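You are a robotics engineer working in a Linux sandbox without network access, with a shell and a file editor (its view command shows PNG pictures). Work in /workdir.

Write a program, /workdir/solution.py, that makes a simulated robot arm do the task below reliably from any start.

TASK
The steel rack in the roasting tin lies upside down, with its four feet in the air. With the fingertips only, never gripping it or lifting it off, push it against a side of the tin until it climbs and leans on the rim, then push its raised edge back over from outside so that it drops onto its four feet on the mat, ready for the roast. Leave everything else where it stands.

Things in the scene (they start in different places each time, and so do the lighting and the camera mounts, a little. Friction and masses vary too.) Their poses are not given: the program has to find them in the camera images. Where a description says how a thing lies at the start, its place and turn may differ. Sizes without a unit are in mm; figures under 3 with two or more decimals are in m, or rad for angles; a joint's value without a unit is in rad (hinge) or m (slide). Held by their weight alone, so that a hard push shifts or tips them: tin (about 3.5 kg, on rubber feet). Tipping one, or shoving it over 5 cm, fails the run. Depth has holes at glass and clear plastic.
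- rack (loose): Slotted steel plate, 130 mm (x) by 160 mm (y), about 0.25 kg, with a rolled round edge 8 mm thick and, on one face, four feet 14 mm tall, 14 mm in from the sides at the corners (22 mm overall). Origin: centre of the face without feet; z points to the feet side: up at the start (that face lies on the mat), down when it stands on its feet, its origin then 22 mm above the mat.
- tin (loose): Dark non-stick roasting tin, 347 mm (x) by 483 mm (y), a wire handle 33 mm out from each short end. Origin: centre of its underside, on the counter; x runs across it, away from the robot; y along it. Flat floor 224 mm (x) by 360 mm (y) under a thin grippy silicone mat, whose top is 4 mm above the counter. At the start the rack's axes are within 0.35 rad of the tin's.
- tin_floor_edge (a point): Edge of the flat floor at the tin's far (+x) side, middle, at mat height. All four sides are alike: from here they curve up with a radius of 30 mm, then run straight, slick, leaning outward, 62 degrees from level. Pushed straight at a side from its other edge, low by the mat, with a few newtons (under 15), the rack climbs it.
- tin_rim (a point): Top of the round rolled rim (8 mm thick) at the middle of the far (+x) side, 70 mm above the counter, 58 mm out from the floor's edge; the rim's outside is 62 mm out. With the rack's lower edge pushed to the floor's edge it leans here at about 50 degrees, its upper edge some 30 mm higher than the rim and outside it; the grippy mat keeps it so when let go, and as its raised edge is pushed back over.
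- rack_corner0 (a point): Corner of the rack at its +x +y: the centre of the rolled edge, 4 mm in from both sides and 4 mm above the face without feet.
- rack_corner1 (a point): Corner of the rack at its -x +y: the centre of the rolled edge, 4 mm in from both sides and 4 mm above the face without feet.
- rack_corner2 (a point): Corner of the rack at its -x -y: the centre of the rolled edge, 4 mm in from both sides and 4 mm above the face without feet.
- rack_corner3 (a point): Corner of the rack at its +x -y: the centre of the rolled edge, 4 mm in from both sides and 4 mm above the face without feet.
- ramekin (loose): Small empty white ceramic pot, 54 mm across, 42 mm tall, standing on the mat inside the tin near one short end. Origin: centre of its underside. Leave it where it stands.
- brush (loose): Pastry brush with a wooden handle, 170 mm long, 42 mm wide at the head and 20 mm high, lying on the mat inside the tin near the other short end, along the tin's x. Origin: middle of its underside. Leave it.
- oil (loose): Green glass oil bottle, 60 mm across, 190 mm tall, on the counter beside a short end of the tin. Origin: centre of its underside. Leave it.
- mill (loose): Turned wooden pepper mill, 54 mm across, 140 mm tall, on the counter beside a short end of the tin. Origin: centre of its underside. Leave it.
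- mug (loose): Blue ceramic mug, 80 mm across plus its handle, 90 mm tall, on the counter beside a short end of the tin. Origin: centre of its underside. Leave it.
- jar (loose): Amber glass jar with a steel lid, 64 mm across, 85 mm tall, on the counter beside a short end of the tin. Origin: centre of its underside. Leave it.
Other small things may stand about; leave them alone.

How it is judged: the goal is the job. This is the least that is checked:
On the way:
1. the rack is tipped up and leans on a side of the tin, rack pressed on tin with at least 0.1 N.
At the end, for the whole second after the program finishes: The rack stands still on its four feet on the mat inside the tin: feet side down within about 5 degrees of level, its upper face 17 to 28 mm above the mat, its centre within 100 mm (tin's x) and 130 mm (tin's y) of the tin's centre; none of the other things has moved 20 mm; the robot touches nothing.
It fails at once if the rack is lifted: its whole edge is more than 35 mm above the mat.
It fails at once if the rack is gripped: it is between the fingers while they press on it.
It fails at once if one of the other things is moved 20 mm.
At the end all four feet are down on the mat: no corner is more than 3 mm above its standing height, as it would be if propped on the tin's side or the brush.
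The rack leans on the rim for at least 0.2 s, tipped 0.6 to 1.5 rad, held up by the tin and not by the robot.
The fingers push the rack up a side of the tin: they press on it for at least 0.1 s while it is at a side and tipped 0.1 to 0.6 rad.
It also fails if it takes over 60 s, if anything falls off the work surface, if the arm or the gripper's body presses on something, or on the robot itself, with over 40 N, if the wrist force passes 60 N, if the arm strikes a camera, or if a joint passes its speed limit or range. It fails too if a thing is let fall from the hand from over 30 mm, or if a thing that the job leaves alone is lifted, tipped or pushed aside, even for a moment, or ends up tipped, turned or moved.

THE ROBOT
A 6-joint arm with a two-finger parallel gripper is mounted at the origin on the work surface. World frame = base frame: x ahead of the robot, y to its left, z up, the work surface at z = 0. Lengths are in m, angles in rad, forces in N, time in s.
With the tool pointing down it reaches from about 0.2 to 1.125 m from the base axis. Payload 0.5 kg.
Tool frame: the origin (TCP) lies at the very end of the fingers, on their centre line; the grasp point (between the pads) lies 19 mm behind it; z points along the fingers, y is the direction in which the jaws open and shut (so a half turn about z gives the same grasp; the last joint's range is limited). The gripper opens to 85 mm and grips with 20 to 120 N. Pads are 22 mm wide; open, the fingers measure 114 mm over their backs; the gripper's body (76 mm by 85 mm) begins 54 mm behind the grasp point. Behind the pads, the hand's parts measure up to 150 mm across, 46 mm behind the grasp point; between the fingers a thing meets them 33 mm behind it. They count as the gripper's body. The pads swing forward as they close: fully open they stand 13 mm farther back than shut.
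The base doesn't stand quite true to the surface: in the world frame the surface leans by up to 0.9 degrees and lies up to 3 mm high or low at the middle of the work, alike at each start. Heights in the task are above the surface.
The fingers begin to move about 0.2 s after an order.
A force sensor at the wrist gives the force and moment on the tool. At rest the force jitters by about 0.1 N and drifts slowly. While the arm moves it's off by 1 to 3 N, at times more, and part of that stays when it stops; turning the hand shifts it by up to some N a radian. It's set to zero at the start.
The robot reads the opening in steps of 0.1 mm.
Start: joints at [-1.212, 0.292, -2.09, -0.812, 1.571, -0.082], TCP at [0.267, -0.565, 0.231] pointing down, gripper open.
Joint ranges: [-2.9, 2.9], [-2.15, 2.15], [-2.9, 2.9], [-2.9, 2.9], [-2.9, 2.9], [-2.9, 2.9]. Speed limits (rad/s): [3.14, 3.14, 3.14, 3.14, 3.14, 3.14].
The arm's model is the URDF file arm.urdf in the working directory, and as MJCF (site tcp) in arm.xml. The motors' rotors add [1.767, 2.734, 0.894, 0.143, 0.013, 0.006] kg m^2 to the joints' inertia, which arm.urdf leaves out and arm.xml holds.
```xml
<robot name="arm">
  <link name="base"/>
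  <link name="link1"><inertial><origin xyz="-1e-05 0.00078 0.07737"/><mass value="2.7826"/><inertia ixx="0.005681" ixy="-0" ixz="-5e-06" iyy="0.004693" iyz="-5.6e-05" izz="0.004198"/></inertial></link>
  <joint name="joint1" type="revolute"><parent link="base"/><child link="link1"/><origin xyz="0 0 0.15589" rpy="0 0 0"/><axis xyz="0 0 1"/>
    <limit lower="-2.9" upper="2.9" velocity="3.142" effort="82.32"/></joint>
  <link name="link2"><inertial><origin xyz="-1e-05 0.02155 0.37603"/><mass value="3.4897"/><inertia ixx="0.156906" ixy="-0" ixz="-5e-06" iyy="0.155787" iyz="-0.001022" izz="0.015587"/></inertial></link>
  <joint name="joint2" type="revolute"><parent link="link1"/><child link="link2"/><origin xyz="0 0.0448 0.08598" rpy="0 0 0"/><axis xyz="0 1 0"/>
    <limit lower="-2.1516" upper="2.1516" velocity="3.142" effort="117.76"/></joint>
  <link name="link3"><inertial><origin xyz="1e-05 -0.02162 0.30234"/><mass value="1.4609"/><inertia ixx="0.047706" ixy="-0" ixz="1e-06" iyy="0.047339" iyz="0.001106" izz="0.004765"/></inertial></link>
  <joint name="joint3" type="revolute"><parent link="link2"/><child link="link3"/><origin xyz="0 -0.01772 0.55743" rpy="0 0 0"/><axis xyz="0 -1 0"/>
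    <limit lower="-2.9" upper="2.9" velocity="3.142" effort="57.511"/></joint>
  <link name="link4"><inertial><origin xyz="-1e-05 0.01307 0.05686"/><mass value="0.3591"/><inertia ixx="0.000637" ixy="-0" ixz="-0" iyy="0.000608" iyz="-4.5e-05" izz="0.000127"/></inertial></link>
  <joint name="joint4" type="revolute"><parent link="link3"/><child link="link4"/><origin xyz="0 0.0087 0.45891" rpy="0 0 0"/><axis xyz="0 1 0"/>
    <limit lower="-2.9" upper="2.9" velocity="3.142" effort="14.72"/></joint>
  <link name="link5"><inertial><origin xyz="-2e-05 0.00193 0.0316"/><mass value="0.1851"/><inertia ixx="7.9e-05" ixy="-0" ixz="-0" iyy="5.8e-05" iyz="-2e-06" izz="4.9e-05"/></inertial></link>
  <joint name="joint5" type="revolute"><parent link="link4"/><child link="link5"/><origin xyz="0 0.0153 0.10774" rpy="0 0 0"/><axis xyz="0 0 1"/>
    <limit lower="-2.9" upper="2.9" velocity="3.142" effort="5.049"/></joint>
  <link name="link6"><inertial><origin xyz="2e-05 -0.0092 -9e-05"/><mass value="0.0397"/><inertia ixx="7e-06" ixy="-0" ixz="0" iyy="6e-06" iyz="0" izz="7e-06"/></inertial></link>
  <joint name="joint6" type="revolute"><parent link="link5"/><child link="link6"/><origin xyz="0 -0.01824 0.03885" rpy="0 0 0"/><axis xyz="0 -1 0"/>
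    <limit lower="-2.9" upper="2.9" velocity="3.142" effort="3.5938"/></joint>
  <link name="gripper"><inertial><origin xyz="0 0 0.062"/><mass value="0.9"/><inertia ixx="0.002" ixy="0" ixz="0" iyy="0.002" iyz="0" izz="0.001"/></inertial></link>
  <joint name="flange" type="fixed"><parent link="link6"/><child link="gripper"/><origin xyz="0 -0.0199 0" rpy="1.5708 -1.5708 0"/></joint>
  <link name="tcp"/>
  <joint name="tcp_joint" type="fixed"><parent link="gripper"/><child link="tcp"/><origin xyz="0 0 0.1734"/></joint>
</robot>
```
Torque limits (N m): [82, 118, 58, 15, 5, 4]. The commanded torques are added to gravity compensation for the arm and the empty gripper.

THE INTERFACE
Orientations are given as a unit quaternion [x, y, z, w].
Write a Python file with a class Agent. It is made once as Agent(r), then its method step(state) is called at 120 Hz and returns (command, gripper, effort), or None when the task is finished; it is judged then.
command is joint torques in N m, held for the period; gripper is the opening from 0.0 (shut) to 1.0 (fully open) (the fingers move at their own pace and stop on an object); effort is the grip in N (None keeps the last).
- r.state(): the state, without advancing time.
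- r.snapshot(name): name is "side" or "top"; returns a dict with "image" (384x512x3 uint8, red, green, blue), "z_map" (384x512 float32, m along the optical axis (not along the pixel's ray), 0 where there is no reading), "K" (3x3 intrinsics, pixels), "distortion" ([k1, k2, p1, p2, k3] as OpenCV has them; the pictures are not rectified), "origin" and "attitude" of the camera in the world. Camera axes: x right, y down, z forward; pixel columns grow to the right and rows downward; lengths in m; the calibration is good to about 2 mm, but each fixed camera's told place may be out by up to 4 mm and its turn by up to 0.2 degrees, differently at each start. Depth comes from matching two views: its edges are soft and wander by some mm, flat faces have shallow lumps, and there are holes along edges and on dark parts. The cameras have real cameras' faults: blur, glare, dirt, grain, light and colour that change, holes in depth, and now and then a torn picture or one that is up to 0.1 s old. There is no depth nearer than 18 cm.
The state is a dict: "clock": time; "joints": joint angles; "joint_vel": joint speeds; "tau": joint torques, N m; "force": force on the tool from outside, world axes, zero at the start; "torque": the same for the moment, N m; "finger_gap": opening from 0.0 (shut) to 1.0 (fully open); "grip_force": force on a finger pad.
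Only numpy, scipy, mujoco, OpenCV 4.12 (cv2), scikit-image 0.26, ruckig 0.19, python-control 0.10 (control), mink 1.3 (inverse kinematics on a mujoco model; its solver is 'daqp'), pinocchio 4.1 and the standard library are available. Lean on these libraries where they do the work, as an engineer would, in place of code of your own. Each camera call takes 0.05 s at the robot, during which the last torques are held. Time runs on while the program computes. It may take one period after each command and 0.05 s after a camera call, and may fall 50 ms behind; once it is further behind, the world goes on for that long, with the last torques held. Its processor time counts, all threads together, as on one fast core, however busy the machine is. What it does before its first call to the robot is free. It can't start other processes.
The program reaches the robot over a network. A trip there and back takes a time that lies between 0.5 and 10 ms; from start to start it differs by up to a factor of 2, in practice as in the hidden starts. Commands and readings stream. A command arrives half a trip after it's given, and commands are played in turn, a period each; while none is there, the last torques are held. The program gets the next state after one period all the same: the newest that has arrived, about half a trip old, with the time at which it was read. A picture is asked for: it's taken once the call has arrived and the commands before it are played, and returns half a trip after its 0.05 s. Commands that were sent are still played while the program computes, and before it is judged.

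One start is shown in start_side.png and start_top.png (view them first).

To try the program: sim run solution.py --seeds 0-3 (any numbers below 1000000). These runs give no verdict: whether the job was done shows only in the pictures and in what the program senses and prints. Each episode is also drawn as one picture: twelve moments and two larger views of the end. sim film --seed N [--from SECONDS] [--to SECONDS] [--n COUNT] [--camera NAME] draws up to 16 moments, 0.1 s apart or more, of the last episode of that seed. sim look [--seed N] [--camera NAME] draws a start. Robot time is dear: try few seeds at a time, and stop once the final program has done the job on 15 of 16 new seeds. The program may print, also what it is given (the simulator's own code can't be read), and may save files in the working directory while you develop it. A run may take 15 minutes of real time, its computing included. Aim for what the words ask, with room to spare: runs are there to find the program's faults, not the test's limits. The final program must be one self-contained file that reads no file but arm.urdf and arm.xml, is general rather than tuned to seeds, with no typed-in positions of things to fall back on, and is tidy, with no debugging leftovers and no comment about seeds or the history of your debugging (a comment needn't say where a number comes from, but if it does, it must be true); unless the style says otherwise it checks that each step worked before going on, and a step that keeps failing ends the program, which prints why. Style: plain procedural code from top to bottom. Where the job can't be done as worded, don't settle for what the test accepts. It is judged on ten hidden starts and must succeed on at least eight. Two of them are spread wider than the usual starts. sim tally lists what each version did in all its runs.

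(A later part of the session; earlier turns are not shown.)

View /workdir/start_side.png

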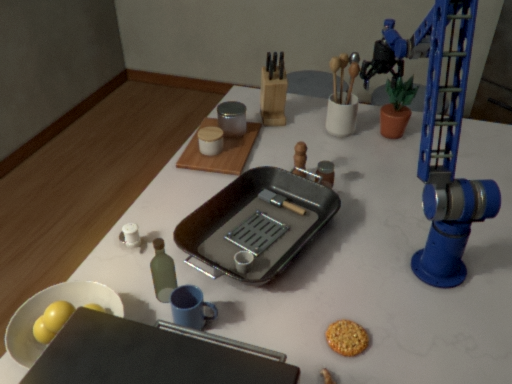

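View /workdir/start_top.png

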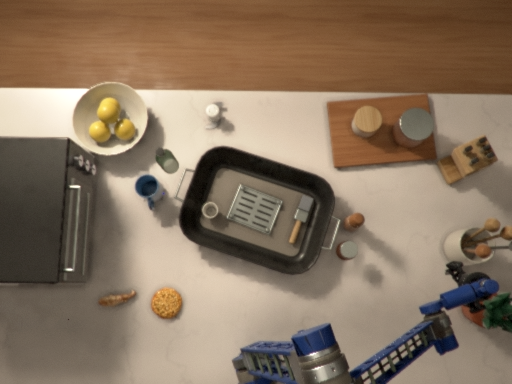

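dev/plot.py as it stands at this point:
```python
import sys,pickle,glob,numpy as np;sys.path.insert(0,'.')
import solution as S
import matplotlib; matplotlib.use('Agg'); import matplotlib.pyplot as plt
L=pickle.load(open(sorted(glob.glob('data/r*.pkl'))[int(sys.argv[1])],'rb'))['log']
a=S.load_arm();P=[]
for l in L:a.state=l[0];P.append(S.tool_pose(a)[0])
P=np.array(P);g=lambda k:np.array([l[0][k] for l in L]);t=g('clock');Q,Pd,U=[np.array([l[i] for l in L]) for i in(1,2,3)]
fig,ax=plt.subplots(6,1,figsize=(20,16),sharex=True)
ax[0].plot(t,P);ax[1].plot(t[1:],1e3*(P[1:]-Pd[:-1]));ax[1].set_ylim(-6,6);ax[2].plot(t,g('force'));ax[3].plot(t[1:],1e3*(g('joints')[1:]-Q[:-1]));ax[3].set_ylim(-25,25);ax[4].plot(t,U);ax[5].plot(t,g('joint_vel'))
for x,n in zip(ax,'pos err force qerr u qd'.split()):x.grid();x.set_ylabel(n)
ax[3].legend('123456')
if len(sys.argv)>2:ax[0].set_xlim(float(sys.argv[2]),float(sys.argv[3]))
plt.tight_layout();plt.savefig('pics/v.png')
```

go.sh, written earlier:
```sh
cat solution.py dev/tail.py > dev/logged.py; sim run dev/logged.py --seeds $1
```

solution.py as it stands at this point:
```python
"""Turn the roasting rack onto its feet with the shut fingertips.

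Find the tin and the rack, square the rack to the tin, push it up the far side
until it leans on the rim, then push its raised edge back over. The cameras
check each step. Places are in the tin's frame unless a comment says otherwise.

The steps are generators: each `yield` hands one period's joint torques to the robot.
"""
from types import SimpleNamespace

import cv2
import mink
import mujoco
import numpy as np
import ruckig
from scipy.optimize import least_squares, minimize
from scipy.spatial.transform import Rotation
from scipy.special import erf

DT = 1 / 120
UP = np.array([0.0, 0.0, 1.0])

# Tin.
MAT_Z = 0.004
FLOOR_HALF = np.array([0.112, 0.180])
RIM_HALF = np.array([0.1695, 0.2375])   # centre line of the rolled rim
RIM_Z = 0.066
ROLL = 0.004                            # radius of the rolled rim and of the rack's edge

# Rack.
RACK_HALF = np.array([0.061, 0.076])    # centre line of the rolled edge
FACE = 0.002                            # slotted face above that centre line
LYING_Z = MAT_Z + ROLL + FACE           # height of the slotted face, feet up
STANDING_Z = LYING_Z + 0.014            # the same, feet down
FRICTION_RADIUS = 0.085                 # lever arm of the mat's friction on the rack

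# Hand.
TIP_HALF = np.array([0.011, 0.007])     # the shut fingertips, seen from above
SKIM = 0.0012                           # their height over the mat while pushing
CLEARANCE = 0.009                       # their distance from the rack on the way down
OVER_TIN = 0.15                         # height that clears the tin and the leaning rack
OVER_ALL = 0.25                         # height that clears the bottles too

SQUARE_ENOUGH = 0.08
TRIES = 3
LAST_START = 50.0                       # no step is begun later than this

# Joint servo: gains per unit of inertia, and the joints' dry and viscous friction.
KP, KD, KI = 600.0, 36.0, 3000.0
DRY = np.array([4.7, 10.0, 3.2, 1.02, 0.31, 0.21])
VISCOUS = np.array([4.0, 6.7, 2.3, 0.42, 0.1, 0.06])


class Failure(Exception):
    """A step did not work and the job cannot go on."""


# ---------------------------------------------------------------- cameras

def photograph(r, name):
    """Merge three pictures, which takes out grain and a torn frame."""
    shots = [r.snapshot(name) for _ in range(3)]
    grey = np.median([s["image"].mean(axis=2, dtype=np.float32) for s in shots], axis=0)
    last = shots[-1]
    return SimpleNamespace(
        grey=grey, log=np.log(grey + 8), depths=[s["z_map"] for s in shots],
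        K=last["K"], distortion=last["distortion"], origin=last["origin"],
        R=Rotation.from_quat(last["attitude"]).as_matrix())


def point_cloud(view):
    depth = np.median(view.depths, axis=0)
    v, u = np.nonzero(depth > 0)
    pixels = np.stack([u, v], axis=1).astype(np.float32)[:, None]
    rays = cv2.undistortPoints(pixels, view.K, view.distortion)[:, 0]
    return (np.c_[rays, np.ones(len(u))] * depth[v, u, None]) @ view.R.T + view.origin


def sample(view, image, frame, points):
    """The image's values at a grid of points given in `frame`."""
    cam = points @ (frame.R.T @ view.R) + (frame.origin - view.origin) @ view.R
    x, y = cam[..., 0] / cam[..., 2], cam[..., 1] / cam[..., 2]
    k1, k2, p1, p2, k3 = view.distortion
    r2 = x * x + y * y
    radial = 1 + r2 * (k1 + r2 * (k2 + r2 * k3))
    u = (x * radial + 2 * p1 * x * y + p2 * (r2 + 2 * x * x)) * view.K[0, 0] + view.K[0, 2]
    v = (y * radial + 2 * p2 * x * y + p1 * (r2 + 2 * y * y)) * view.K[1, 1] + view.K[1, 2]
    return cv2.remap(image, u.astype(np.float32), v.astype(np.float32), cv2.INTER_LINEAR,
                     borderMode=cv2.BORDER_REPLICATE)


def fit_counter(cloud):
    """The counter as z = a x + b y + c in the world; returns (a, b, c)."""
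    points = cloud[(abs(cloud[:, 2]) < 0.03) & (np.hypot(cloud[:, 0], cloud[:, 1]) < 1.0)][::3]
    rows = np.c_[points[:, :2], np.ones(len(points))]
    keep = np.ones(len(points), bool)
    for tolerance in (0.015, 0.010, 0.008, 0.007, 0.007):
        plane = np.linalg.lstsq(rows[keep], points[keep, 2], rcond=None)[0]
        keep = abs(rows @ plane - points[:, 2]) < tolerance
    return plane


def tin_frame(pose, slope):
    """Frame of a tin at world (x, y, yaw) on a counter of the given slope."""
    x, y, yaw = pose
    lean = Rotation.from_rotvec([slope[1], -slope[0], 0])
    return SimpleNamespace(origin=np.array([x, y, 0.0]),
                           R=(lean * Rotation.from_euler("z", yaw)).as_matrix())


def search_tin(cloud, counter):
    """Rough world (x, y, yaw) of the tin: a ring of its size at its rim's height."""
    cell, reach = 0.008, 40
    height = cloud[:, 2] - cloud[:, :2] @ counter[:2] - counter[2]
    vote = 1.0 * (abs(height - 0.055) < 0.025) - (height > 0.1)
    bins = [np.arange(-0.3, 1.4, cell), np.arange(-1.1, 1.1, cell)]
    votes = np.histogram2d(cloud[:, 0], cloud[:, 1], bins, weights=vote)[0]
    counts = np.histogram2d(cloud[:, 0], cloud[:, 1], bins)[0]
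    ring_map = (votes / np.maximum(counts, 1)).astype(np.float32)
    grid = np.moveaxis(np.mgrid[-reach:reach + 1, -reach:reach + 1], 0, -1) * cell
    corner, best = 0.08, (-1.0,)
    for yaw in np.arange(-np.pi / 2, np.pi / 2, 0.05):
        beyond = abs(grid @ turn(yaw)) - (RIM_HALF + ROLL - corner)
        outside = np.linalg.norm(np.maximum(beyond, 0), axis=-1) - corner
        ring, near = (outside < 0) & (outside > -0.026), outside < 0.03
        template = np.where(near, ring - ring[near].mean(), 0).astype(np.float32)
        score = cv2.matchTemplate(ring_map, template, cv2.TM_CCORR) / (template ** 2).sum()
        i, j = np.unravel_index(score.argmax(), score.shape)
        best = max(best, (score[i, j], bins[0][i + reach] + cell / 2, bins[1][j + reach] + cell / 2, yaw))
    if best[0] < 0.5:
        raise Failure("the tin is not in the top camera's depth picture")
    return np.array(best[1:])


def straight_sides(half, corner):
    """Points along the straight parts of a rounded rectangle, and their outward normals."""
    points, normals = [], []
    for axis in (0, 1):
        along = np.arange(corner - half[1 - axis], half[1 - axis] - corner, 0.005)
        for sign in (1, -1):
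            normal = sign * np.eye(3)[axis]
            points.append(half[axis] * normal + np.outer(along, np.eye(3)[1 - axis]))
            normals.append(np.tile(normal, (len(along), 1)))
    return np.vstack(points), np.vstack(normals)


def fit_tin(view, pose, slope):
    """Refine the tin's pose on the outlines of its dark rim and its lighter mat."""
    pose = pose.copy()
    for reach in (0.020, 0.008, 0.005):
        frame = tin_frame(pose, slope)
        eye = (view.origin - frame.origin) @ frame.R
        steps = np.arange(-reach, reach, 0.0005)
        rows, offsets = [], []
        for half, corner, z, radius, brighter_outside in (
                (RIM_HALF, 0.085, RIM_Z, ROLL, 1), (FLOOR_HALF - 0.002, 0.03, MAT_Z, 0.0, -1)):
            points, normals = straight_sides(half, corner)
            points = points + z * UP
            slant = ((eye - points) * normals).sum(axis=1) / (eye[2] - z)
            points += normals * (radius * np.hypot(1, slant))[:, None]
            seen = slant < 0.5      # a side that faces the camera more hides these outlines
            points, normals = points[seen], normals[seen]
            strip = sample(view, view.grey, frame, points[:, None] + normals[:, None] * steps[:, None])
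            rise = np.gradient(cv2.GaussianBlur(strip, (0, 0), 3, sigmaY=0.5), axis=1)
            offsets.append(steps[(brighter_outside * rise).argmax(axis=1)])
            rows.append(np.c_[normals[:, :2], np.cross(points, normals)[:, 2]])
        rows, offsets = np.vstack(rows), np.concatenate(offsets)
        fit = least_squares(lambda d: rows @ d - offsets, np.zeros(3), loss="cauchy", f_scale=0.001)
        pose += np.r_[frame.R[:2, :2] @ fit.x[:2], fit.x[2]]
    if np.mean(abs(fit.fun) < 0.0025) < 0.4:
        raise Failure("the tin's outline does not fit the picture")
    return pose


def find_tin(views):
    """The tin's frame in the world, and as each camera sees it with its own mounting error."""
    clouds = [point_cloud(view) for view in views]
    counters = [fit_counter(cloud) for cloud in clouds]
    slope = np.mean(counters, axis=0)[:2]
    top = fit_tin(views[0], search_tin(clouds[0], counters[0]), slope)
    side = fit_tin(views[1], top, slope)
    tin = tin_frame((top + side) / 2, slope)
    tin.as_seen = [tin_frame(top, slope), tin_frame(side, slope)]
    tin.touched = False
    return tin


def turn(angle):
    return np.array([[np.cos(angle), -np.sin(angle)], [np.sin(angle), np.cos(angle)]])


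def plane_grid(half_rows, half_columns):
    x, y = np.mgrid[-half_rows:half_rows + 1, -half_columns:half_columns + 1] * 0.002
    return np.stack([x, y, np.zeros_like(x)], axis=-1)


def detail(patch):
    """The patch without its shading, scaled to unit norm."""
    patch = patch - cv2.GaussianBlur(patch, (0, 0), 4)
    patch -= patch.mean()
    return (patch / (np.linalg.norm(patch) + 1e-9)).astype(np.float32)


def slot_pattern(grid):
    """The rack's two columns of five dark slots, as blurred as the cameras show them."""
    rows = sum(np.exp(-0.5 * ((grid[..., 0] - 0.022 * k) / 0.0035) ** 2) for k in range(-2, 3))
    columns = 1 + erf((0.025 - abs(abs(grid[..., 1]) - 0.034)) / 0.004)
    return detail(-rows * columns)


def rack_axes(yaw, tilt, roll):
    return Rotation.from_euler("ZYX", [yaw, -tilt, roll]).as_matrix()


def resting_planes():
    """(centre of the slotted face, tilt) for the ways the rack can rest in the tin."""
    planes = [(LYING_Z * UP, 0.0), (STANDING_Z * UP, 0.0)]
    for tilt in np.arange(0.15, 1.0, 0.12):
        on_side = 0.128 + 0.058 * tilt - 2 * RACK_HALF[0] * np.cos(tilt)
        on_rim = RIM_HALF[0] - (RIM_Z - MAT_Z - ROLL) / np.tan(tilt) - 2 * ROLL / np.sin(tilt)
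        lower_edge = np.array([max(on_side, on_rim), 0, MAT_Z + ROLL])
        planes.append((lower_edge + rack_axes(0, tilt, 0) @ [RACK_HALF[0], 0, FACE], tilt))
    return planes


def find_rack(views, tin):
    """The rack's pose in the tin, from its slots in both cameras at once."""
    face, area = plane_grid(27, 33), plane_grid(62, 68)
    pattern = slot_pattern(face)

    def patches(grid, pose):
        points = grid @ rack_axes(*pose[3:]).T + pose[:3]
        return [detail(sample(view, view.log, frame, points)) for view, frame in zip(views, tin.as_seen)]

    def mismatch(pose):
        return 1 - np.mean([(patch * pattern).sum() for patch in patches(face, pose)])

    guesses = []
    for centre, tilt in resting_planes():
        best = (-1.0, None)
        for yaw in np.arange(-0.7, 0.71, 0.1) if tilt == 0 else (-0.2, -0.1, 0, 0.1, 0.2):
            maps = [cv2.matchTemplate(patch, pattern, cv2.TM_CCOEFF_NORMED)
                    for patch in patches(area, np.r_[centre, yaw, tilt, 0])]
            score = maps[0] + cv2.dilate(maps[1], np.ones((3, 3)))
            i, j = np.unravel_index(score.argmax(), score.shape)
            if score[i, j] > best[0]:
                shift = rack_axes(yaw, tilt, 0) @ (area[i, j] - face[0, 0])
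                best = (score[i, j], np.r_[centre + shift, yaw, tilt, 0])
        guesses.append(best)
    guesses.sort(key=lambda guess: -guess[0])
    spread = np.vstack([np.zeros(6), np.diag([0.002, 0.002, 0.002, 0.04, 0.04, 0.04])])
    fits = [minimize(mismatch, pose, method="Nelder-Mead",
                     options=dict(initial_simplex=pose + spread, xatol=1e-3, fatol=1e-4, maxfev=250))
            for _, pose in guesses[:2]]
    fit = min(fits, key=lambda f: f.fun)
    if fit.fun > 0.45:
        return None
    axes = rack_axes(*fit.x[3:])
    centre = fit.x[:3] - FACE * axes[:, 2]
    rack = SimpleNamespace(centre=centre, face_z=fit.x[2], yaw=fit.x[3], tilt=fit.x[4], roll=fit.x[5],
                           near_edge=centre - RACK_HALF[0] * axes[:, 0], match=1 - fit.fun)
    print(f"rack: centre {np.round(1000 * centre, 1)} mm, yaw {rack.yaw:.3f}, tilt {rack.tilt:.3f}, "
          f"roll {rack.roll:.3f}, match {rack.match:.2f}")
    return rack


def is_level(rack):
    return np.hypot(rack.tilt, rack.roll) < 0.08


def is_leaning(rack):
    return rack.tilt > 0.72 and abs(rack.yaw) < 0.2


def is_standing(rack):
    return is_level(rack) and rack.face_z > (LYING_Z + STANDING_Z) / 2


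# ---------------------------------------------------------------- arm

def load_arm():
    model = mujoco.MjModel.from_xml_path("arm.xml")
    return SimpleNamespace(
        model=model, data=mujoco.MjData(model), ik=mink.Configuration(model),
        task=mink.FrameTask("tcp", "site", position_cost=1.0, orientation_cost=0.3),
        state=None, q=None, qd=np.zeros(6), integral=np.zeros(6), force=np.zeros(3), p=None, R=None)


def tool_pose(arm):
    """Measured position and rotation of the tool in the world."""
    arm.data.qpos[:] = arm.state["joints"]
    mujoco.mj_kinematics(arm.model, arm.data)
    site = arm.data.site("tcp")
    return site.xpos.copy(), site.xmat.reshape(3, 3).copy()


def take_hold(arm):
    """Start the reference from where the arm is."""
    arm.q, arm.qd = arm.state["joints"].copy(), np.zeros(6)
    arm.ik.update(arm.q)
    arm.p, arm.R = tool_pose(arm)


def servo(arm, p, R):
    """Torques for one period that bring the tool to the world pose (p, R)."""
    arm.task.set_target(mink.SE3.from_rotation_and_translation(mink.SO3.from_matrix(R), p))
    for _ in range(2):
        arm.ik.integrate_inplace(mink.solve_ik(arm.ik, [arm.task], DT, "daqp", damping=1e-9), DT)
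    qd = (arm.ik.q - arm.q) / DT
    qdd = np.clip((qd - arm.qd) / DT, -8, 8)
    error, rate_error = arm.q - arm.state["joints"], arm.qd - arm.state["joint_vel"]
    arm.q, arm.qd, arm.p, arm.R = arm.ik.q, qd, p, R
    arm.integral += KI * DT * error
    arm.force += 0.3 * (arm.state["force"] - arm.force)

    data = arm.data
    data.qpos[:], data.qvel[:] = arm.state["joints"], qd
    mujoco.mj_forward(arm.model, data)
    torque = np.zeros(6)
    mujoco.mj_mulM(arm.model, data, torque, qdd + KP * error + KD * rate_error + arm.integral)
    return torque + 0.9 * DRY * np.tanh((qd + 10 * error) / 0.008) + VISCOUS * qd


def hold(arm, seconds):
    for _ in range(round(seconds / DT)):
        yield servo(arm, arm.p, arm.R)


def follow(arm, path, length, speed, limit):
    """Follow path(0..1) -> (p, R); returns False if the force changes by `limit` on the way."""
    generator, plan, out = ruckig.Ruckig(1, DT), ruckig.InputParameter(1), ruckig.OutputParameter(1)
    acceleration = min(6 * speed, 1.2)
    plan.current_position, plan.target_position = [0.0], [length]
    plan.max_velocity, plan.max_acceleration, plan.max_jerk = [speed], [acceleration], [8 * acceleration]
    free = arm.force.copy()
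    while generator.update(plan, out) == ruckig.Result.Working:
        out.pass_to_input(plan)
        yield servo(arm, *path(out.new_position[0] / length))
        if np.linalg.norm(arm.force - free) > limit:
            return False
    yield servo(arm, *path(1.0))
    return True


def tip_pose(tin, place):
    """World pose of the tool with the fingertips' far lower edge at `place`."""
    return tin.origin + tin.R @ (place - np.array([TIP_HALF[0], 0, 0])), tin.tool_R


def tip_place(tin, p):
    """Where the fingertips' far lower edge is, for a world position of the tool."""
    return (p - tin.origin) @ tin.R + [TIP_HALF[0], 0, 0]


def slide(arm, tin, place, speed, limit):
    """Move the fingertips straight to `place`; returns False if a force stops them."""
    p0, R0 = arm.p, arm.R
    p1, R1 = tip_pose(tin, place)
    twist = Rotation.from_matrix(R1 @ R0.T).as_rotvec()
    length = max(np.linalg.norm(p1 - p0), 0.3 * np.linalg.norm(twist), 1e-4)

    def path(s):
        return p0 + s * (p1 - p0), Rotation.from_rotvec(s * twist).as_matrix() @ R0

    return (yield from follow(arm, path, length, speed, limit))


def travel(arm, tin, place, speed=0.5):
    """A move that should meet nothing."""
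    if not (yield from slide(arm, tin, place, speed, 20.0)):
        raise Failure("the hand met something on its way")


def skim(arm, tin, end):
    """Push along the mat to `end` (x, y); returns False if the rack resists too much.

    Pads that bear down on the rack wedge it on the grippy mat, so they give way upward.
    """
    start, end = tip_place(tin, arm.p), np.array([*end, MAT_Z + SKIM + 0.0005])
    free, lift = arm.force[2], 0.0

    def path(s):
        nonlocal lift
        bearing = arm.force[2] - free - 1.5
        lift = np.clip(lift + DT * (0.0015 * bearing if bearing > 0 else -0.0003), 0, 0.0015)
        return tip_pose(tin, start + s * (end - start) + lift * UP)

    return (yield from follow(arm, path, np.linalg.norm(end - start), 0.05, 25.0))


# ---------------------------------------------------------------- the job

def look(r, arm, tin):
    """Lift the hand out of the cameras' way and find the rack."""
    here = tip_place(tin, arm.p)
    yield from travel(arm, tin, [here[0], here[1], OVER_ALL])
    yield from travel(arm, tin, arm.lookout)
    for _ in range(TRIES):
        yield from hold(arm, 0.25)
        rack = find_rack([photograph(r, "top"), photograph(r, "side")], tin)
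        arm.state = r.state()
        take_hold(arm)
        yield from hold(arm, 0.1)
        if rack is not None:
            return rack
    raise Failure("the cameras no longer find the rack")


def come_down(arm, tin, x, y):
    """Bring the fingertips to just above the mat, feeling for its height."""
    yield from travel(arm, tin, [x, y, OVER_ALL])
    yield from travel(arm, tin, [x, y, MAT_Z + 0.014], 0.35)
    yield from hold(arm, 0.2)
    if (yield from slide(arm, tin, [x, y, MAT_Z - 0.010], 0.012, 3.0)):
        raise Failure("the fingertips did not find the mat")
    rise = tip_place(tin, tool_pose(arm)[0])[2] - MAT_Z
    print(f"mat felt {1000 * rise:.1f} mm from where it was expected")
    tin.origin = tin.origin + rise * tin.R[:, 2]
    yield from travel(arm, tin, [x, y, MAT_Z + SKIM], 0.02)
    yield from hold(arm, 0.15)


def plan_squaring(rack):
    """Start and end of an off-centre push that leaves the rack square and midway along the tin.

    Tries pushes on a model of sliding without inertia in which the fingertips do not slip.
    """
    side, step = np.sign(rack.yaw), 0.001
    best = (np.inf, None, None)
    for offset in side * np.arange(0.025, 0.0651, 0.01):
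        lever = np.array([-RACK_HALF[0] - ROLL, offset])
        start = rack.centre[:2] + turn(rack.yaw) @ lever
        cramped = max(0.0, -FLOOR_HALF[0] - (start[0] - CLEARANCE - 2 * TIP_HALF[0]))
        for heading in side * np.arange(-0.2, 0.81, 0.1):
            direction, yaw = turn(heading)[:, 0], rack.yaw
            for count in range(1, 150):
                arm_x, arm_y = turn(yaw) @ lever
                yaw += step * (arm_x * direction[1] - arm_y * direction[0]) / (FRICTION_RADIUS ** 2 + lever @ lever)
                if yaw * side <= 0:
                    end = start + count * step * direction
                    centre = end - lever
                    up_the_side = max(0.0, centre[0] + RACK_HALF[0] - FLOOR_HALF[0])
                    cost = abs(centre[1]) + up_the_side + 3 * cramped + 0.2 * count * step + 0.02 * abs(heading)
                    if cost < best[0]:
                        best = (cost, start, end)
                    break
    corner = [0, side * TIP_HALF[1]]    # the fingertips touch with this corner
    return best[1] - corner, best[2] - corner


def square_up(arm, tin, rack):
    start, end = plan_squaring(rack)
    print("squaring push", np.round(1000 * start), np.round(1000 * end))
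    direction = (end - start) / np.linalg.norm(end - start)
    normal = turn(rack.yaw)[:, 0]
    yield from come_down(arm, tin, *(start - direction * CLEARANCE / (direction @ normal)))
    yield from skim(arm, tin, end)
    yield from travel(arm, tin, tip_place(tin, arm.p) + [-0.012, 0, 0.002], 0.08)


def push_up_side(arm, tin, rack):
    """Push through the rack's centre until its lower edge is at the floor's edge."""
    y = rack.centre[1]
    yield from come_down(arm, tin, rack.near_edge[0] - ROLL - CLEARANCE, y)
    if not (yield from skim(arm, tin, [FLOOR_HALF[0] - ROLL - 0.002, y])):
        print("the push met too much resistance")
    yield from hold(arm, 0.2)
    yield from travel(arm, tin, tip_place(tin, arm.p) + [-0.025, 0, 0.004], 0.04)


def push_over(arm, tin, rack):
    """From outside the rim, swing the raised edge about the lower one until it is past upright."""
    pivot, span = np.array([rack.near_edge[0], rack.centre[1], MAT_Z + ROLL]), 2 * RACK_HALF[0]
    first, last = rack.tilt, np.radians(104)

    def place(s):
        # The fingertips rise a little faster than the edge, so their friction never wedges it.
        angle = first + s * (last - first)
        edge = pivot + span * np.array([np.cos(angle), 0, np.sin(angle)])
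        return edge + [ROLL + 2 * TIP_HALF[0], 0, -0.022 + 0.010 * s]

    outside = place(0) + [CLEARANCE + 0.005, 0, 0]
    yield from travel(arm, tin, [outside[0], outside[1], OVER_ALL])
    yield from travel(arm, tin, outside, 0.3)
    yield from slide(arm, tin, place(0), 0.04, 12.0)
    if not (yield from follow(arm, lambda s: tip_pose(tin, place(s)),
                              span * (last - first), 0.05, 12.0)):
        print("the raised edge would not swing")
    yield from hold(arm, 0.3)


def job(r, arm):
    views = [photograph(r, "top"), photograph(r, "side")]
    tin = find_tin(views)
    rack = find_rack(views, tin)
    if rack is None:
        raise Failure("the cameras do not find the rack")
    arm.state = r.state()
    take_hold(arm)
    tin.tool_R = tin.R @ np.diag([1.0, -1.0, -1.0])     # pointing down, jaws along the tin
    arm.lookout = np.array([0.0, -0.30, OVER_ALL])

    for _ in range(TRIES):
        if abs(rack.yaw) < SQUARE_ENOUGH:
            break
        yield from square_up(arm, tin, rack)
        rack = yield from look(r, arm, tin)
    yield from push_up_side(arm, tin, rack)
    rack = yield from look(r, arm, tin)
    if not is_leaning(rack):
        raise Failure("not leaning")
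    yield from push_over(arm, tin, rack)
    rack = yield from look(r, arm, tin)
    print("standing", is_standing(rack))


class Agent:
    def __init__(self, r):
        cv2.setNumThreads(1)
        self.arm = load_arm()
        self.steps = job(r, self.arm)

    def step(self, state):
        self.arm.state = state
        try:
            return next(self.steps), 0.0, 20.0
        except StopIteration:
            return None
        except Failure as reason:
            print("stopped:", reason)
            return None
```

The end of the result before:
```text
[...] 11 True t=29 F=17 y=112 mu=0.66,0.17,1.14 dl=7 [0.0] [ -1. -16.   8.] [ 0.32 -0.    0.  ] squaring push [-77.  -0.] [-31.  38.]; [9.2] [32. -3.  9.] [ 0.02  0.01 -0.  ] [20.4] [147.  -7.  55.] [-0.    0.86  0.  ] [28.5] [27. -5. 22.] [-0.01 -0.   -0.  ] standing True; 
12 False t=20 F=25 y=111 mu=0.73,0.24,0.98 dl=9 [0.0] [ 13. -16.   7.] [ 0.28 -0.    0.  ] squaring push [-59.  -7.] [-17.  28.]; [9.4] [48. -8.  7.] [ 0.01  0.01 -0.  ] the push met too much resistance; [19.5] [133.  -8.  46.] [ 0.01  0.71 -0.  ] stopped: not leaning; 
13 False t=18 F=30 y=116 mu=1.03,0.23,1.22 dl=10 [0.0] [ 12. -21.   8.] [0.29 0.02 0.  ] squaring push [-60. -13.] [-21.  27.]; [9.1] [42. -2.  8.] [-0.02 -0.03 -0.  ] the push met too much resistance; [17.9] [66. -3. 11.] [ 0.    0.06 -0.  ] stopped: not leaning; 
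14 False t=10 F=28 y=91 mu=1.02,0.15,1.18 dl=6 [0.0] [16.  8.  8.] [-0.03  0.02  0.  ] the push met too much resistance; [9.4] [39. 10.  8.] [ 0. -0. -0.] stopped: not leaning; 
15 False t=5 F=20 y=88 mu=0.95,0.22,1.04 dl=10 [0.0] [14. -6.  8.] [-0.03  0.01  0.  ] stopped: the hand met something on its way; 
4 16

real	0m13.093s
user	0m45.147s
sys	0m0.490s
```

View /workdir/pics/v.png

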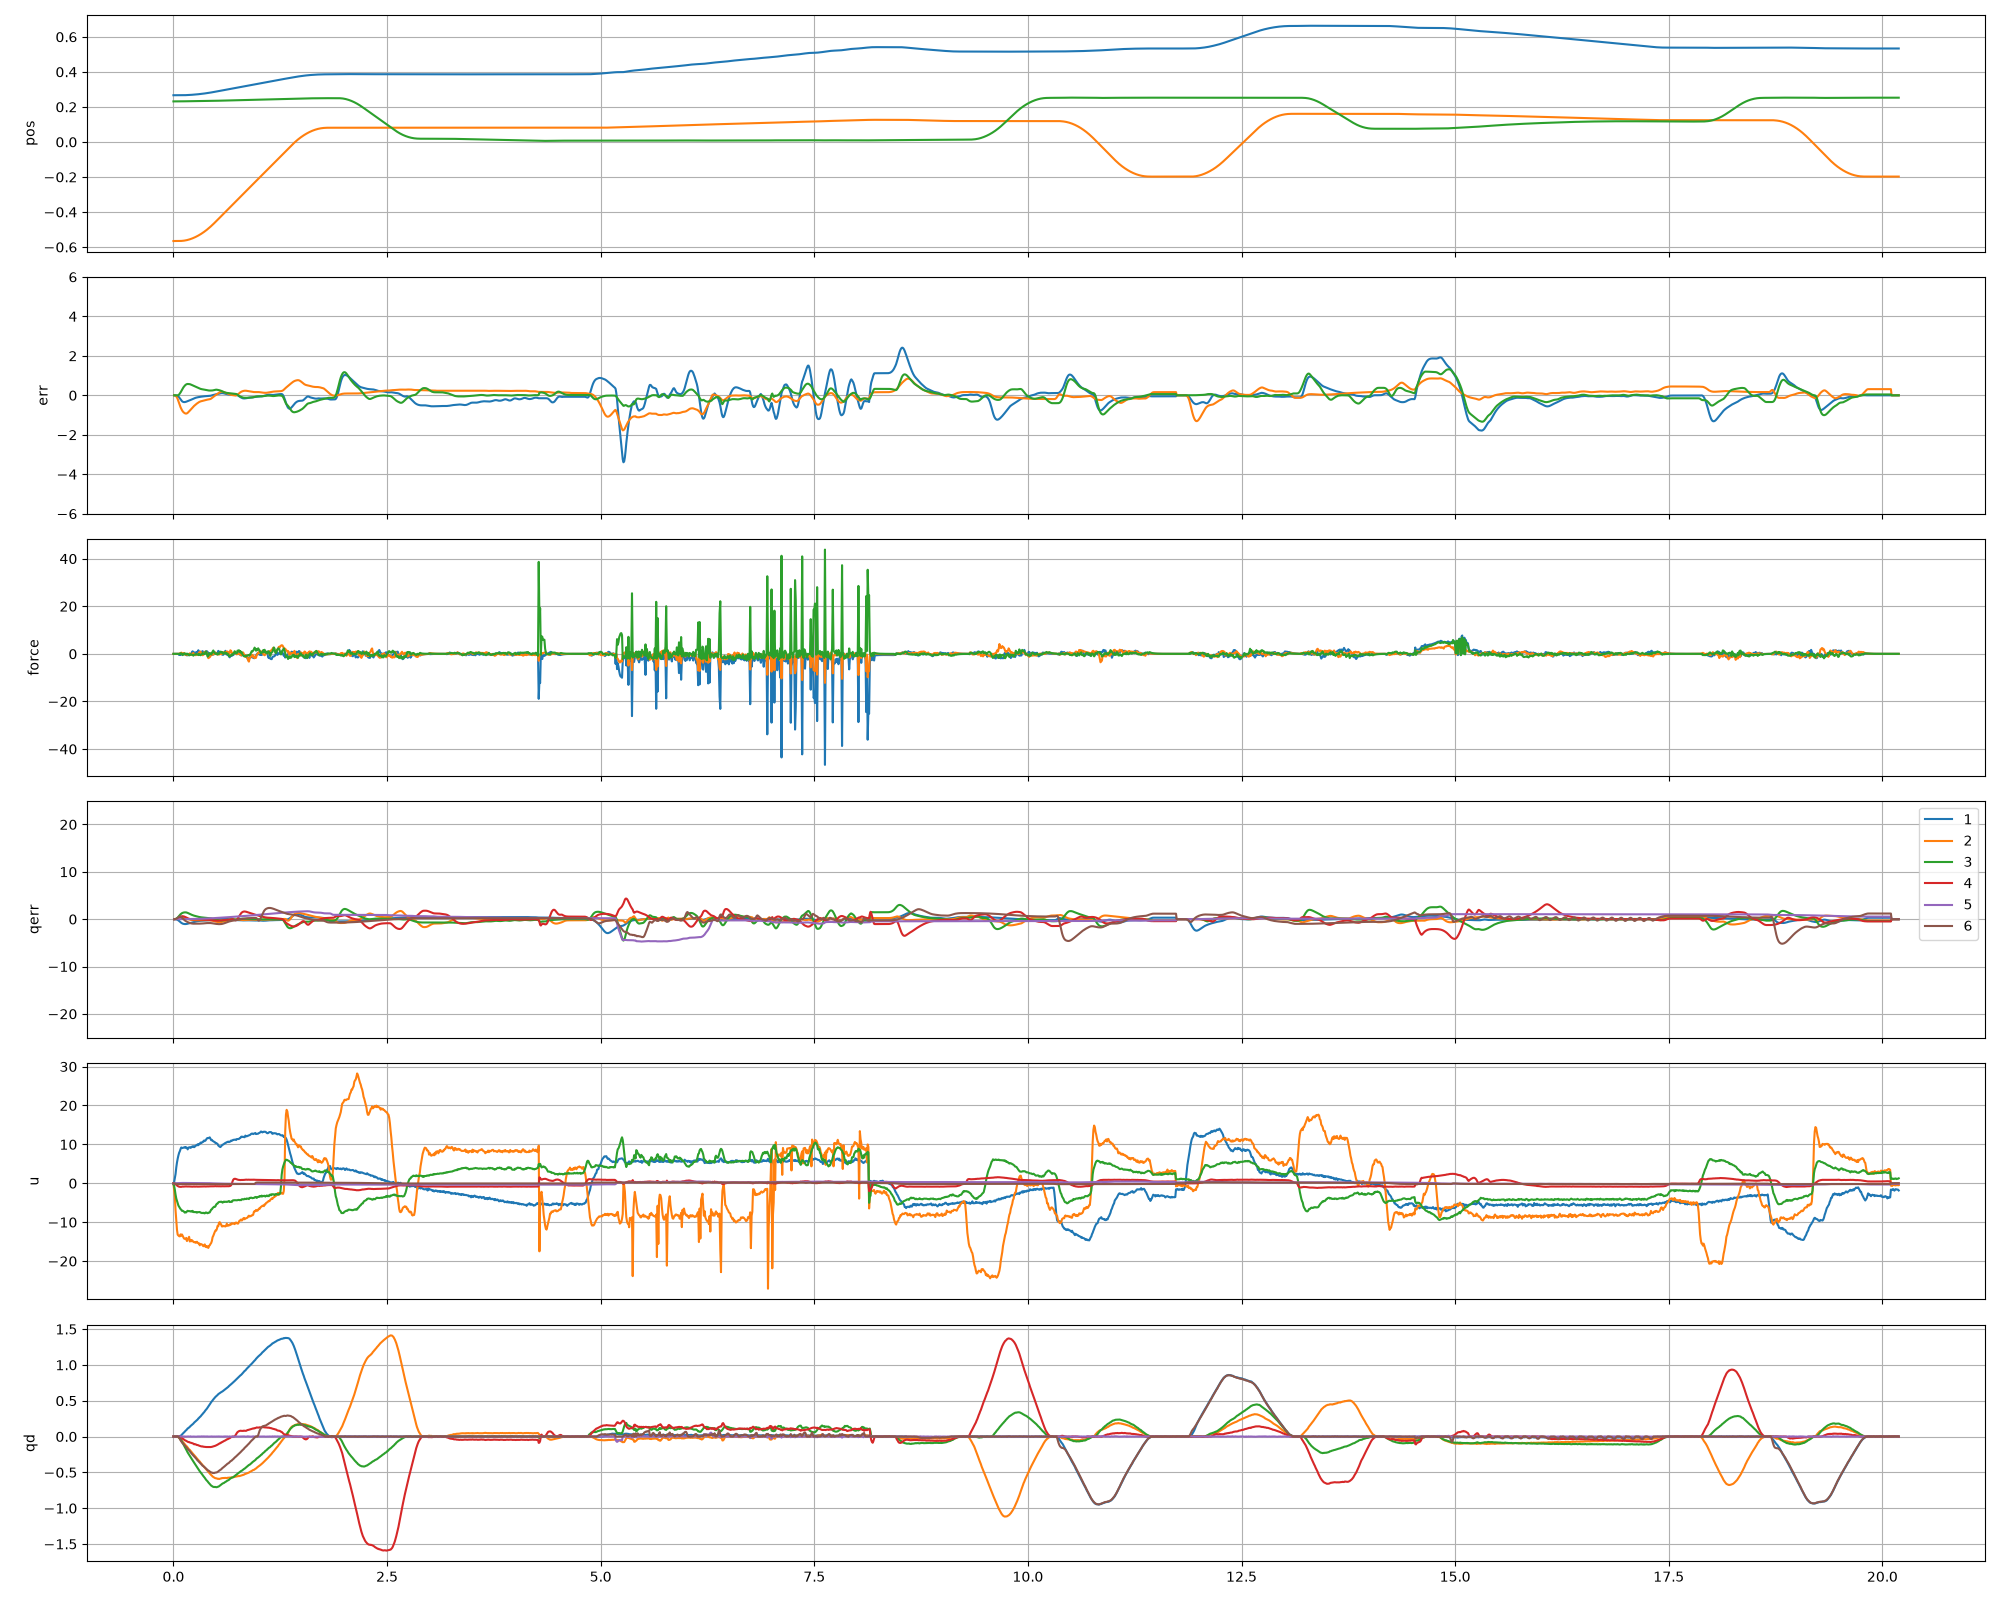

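```bash
cd /workdir; python - <<'E'
s=open('solution.py').read()
def rep(a,b):
    global s
    assert s.count(a)==1,a
    s=s.replace(a,b)
rep("first, last = rack.tilt, np.radians(104)","first, last = rack.tilt - 0.16, np.radians(104)")
rep('''    outside = place(0) + [CLEARANCE + 0.005, 0, 0]
''','''    outside = place(0)
''')
rep('''    yield from slide(arm, tin, place(0), 0.04, 12.0)
''','')
rep("-0.022 + 0.010 * s","-0.023 + 0.012 * s")
rep('''    if not (yield from slide(arm, tin, place, speed, 20.0)):''','''    if not (yield from slide(arm, tin, place, speed, 30.0)):''')
open('solution.py','w').write(s)
E
bash dev/go.sh 2; python dev/plot.py -1
```

View /workdir/pics/v.png

```text
seed 2: ran (31.72 s, 1.12 s of it while the program computed)
  peaks (forces smoothed over 0.04 s; joint_speed as a share of its limit): {'wrist_N': 12.27, 'joint_speed': 0.52}
  printed:
    rack: centre [10.7  7.4  8.9] mm, yaw -0.264, tilt -0.004, roll 0.007, match 0.96
    squaring push [-64. -12.] [-16. -38.]
    mat felt 1.0 mm from where it was expected
    rack: centre [50.5  2.2  8.9] mm, yaw 0.075, tilt -0.010, roll 0.018, match 0.95
    mat felt -0.2 mm from where it was expected
    rack: centre [137.5  -3.   37.9] mm, yaw -0.017, tilt 0.905, roll 0.023, match 0.77
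    rack: centre [37.  -3.1 22.4] mm, yaw 0.010, tilt -0.002, roll 0.000, match 0.98
    standing True
    end at 30.3
seed 2 drawn, picture: /workdir/pics/film_14_2.png
1 run
```

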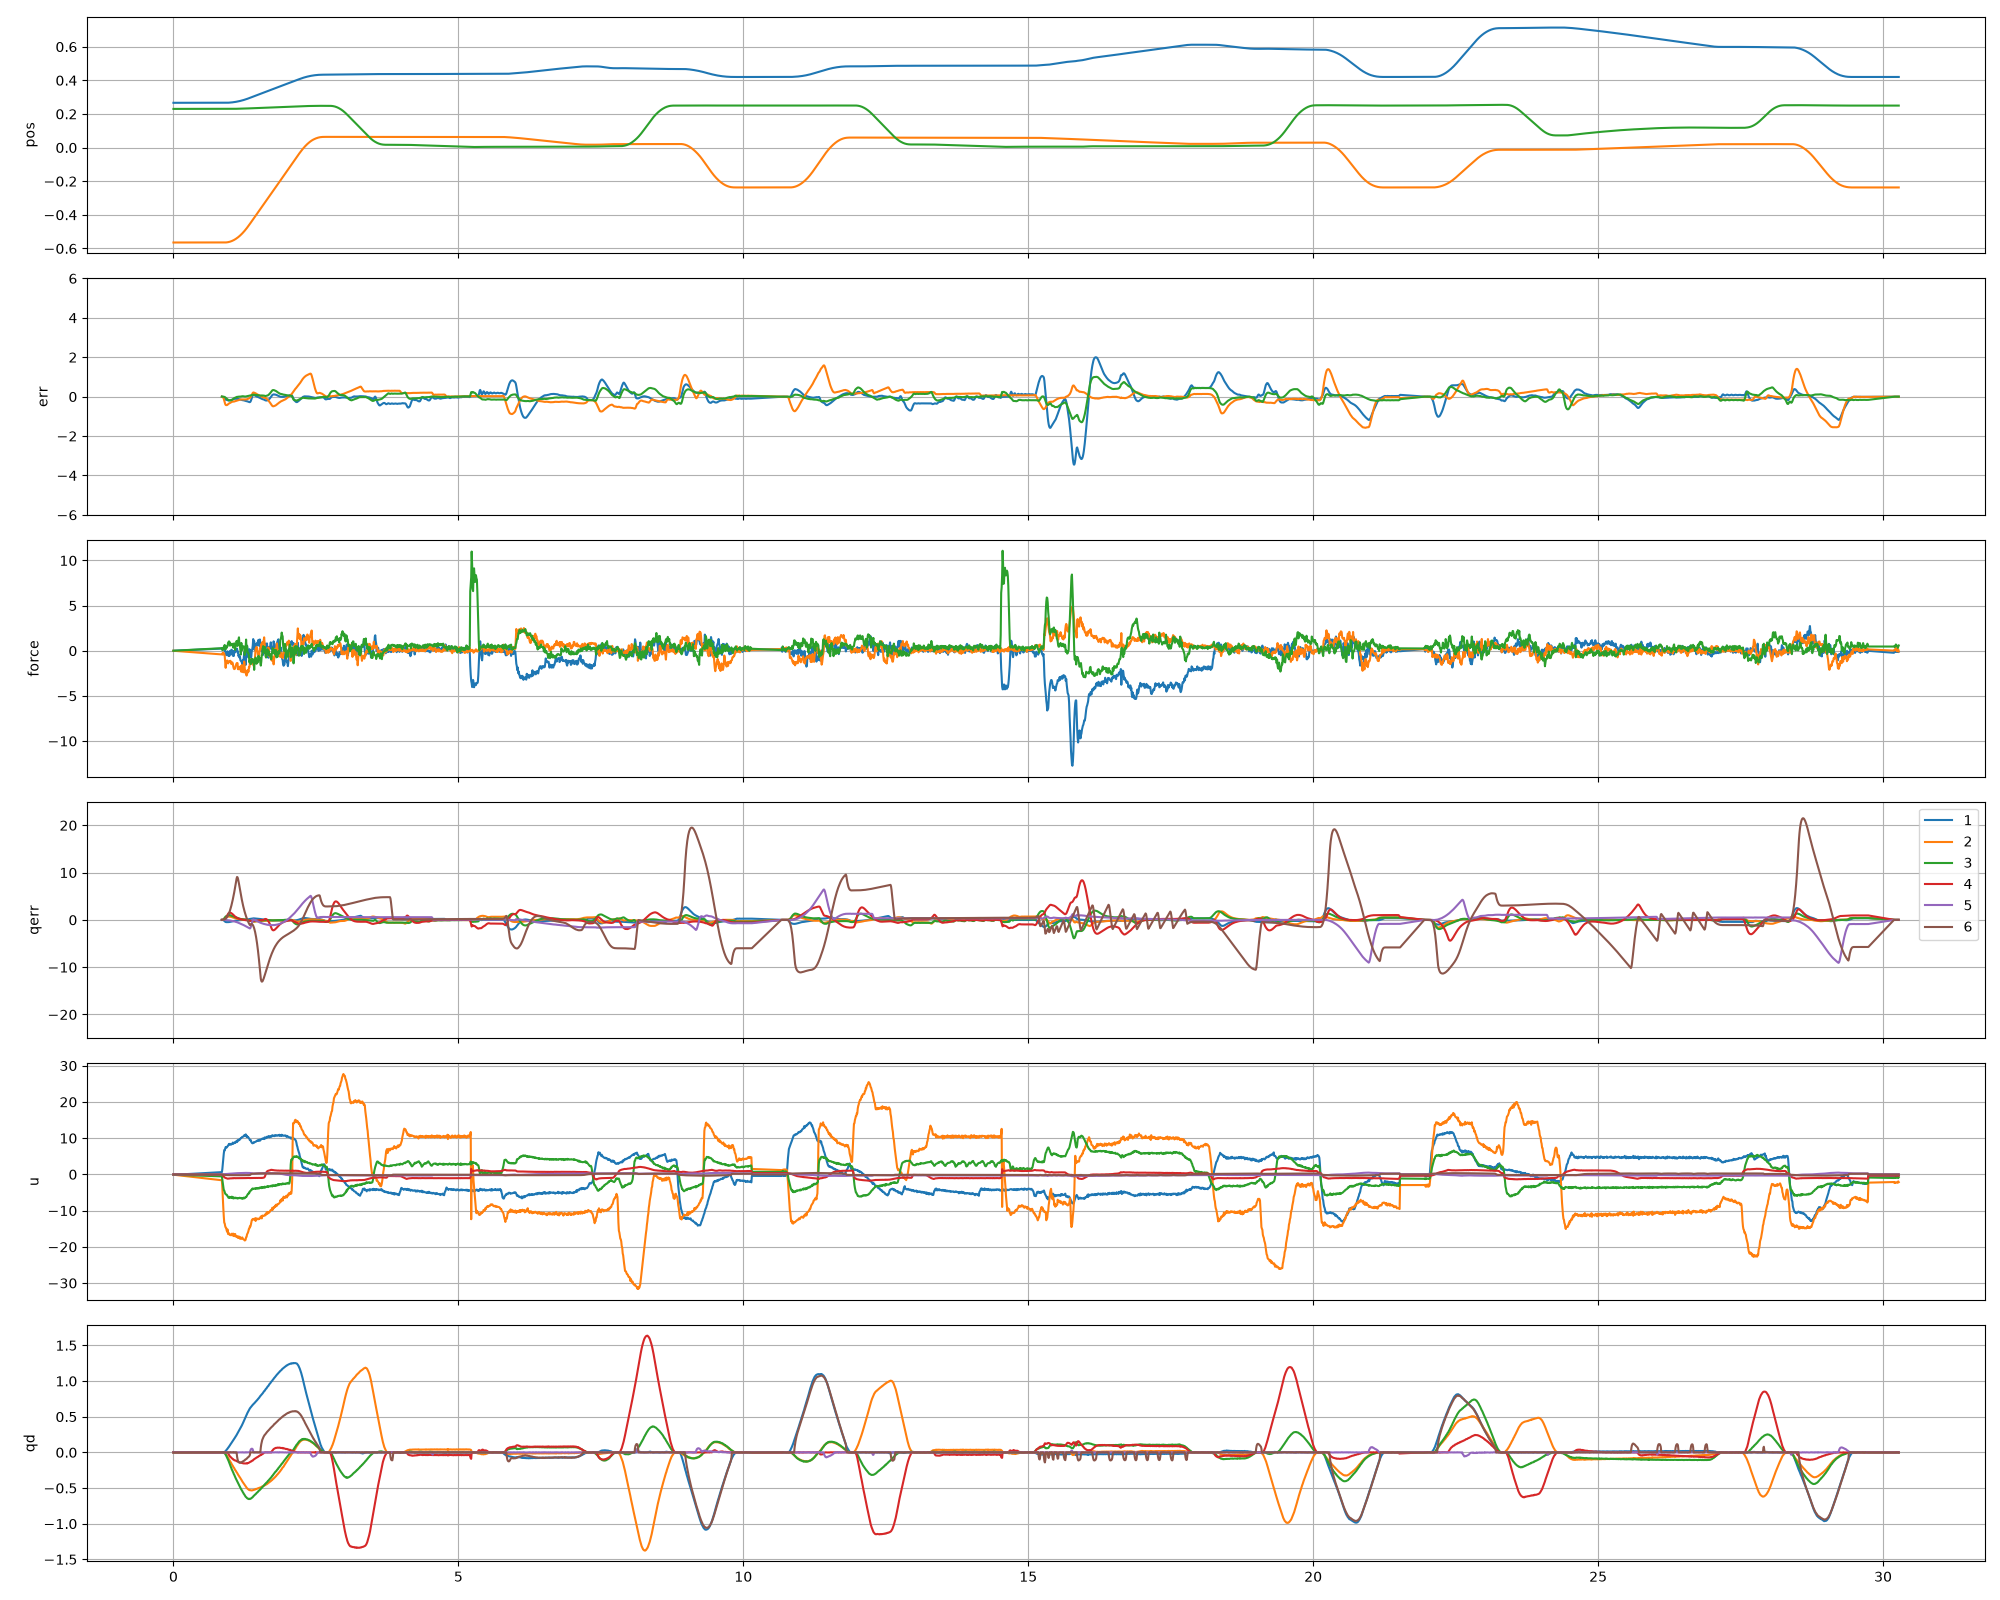

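```bash
cd /workdir; cat > dev/looks.py <<'E'
import sys,pickle,glob,numpy as np,cv2;sys.path.insert(0,'.')
import solution as S
class Fake:
    def __init__(s,sh):s.sh=list(sh)
    def snapshot(s,n):m,d=s.sh.pop(0);assert m==n;return d
rows=[]
for f in sys.argv[1:]:
  r=Fake(pickle.load(open(sorted(glob.glob('data/r*.pkl'))[int(f)],'rb'))['shots']);tin=None;row=[]
  while r.sh:
    ims=[r.sh[1][1]['image'],r.sh[4][1]['image']];V=[S.photograph(r,'top'),S.photograph(r,'side')];tin=tin or S.find_tin(V);k=S.find_rack(V,tin);col=[]
    for v,fr,im in zip(V,tin.as_seen,ims):
        def pr(P):
            c=(P@fr.R.T+fr.origin-v.origin)@v.R;return c[...,:2]/c[...,2:]*v.K[0,0]+v.K[:2,2]
        o=(pr(np.array([.03,0,.02]))-[80,70]).astype(int);I=cv2.resize(im[o[1]:o[1]+140,o[0]:o[0]+160,::-1],None,fx=3,fy=3,interpolation=cv2.INTER_CUBIC)
        if k:
            C=np.array([[1,1,0],[-1,1,0],[-1,-1,0],[1,-1,0]])*[.065,.08,0]@S.rack_axes(k.yaw,k.tilt,k.roll).T+k.centre
            for p in (pr(C)-o)*3+1:cv2.circle(I,tuple(p.round().astype(int).tolist()),3,(0,0,255),-1)
        col.append(I)
    row.append(np.vstack(col))
  row=(row[:1]+row[1:][-3:]);row+=[row[0]*0]*(4-len(row));rows.append(np.hstack(row))
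cv2.imwrite('pics/v.png',np.vstack(rows))
E
python dev/looks.py -1
```

View /workdir/pics/v.png

```text
rack: centre [10.7  7.4  8.9] mm, yaw -0.264, tilt -0.004, roll 0.007, match 0.96
rack: centre [50.5  2.2  8.9] mm, yaw 0.075, tilt -0.010, roll 0.018, match 0.95
rack: centre [137.5  -3.   37.9] mm, yaw -0.017, tilt 0.905, roll 0.023, match 0.77
rack: centre [37.  -3.1 22.4] mm, yaw 0.010, tilt -0.002, roll 0.000, match 0.98
```

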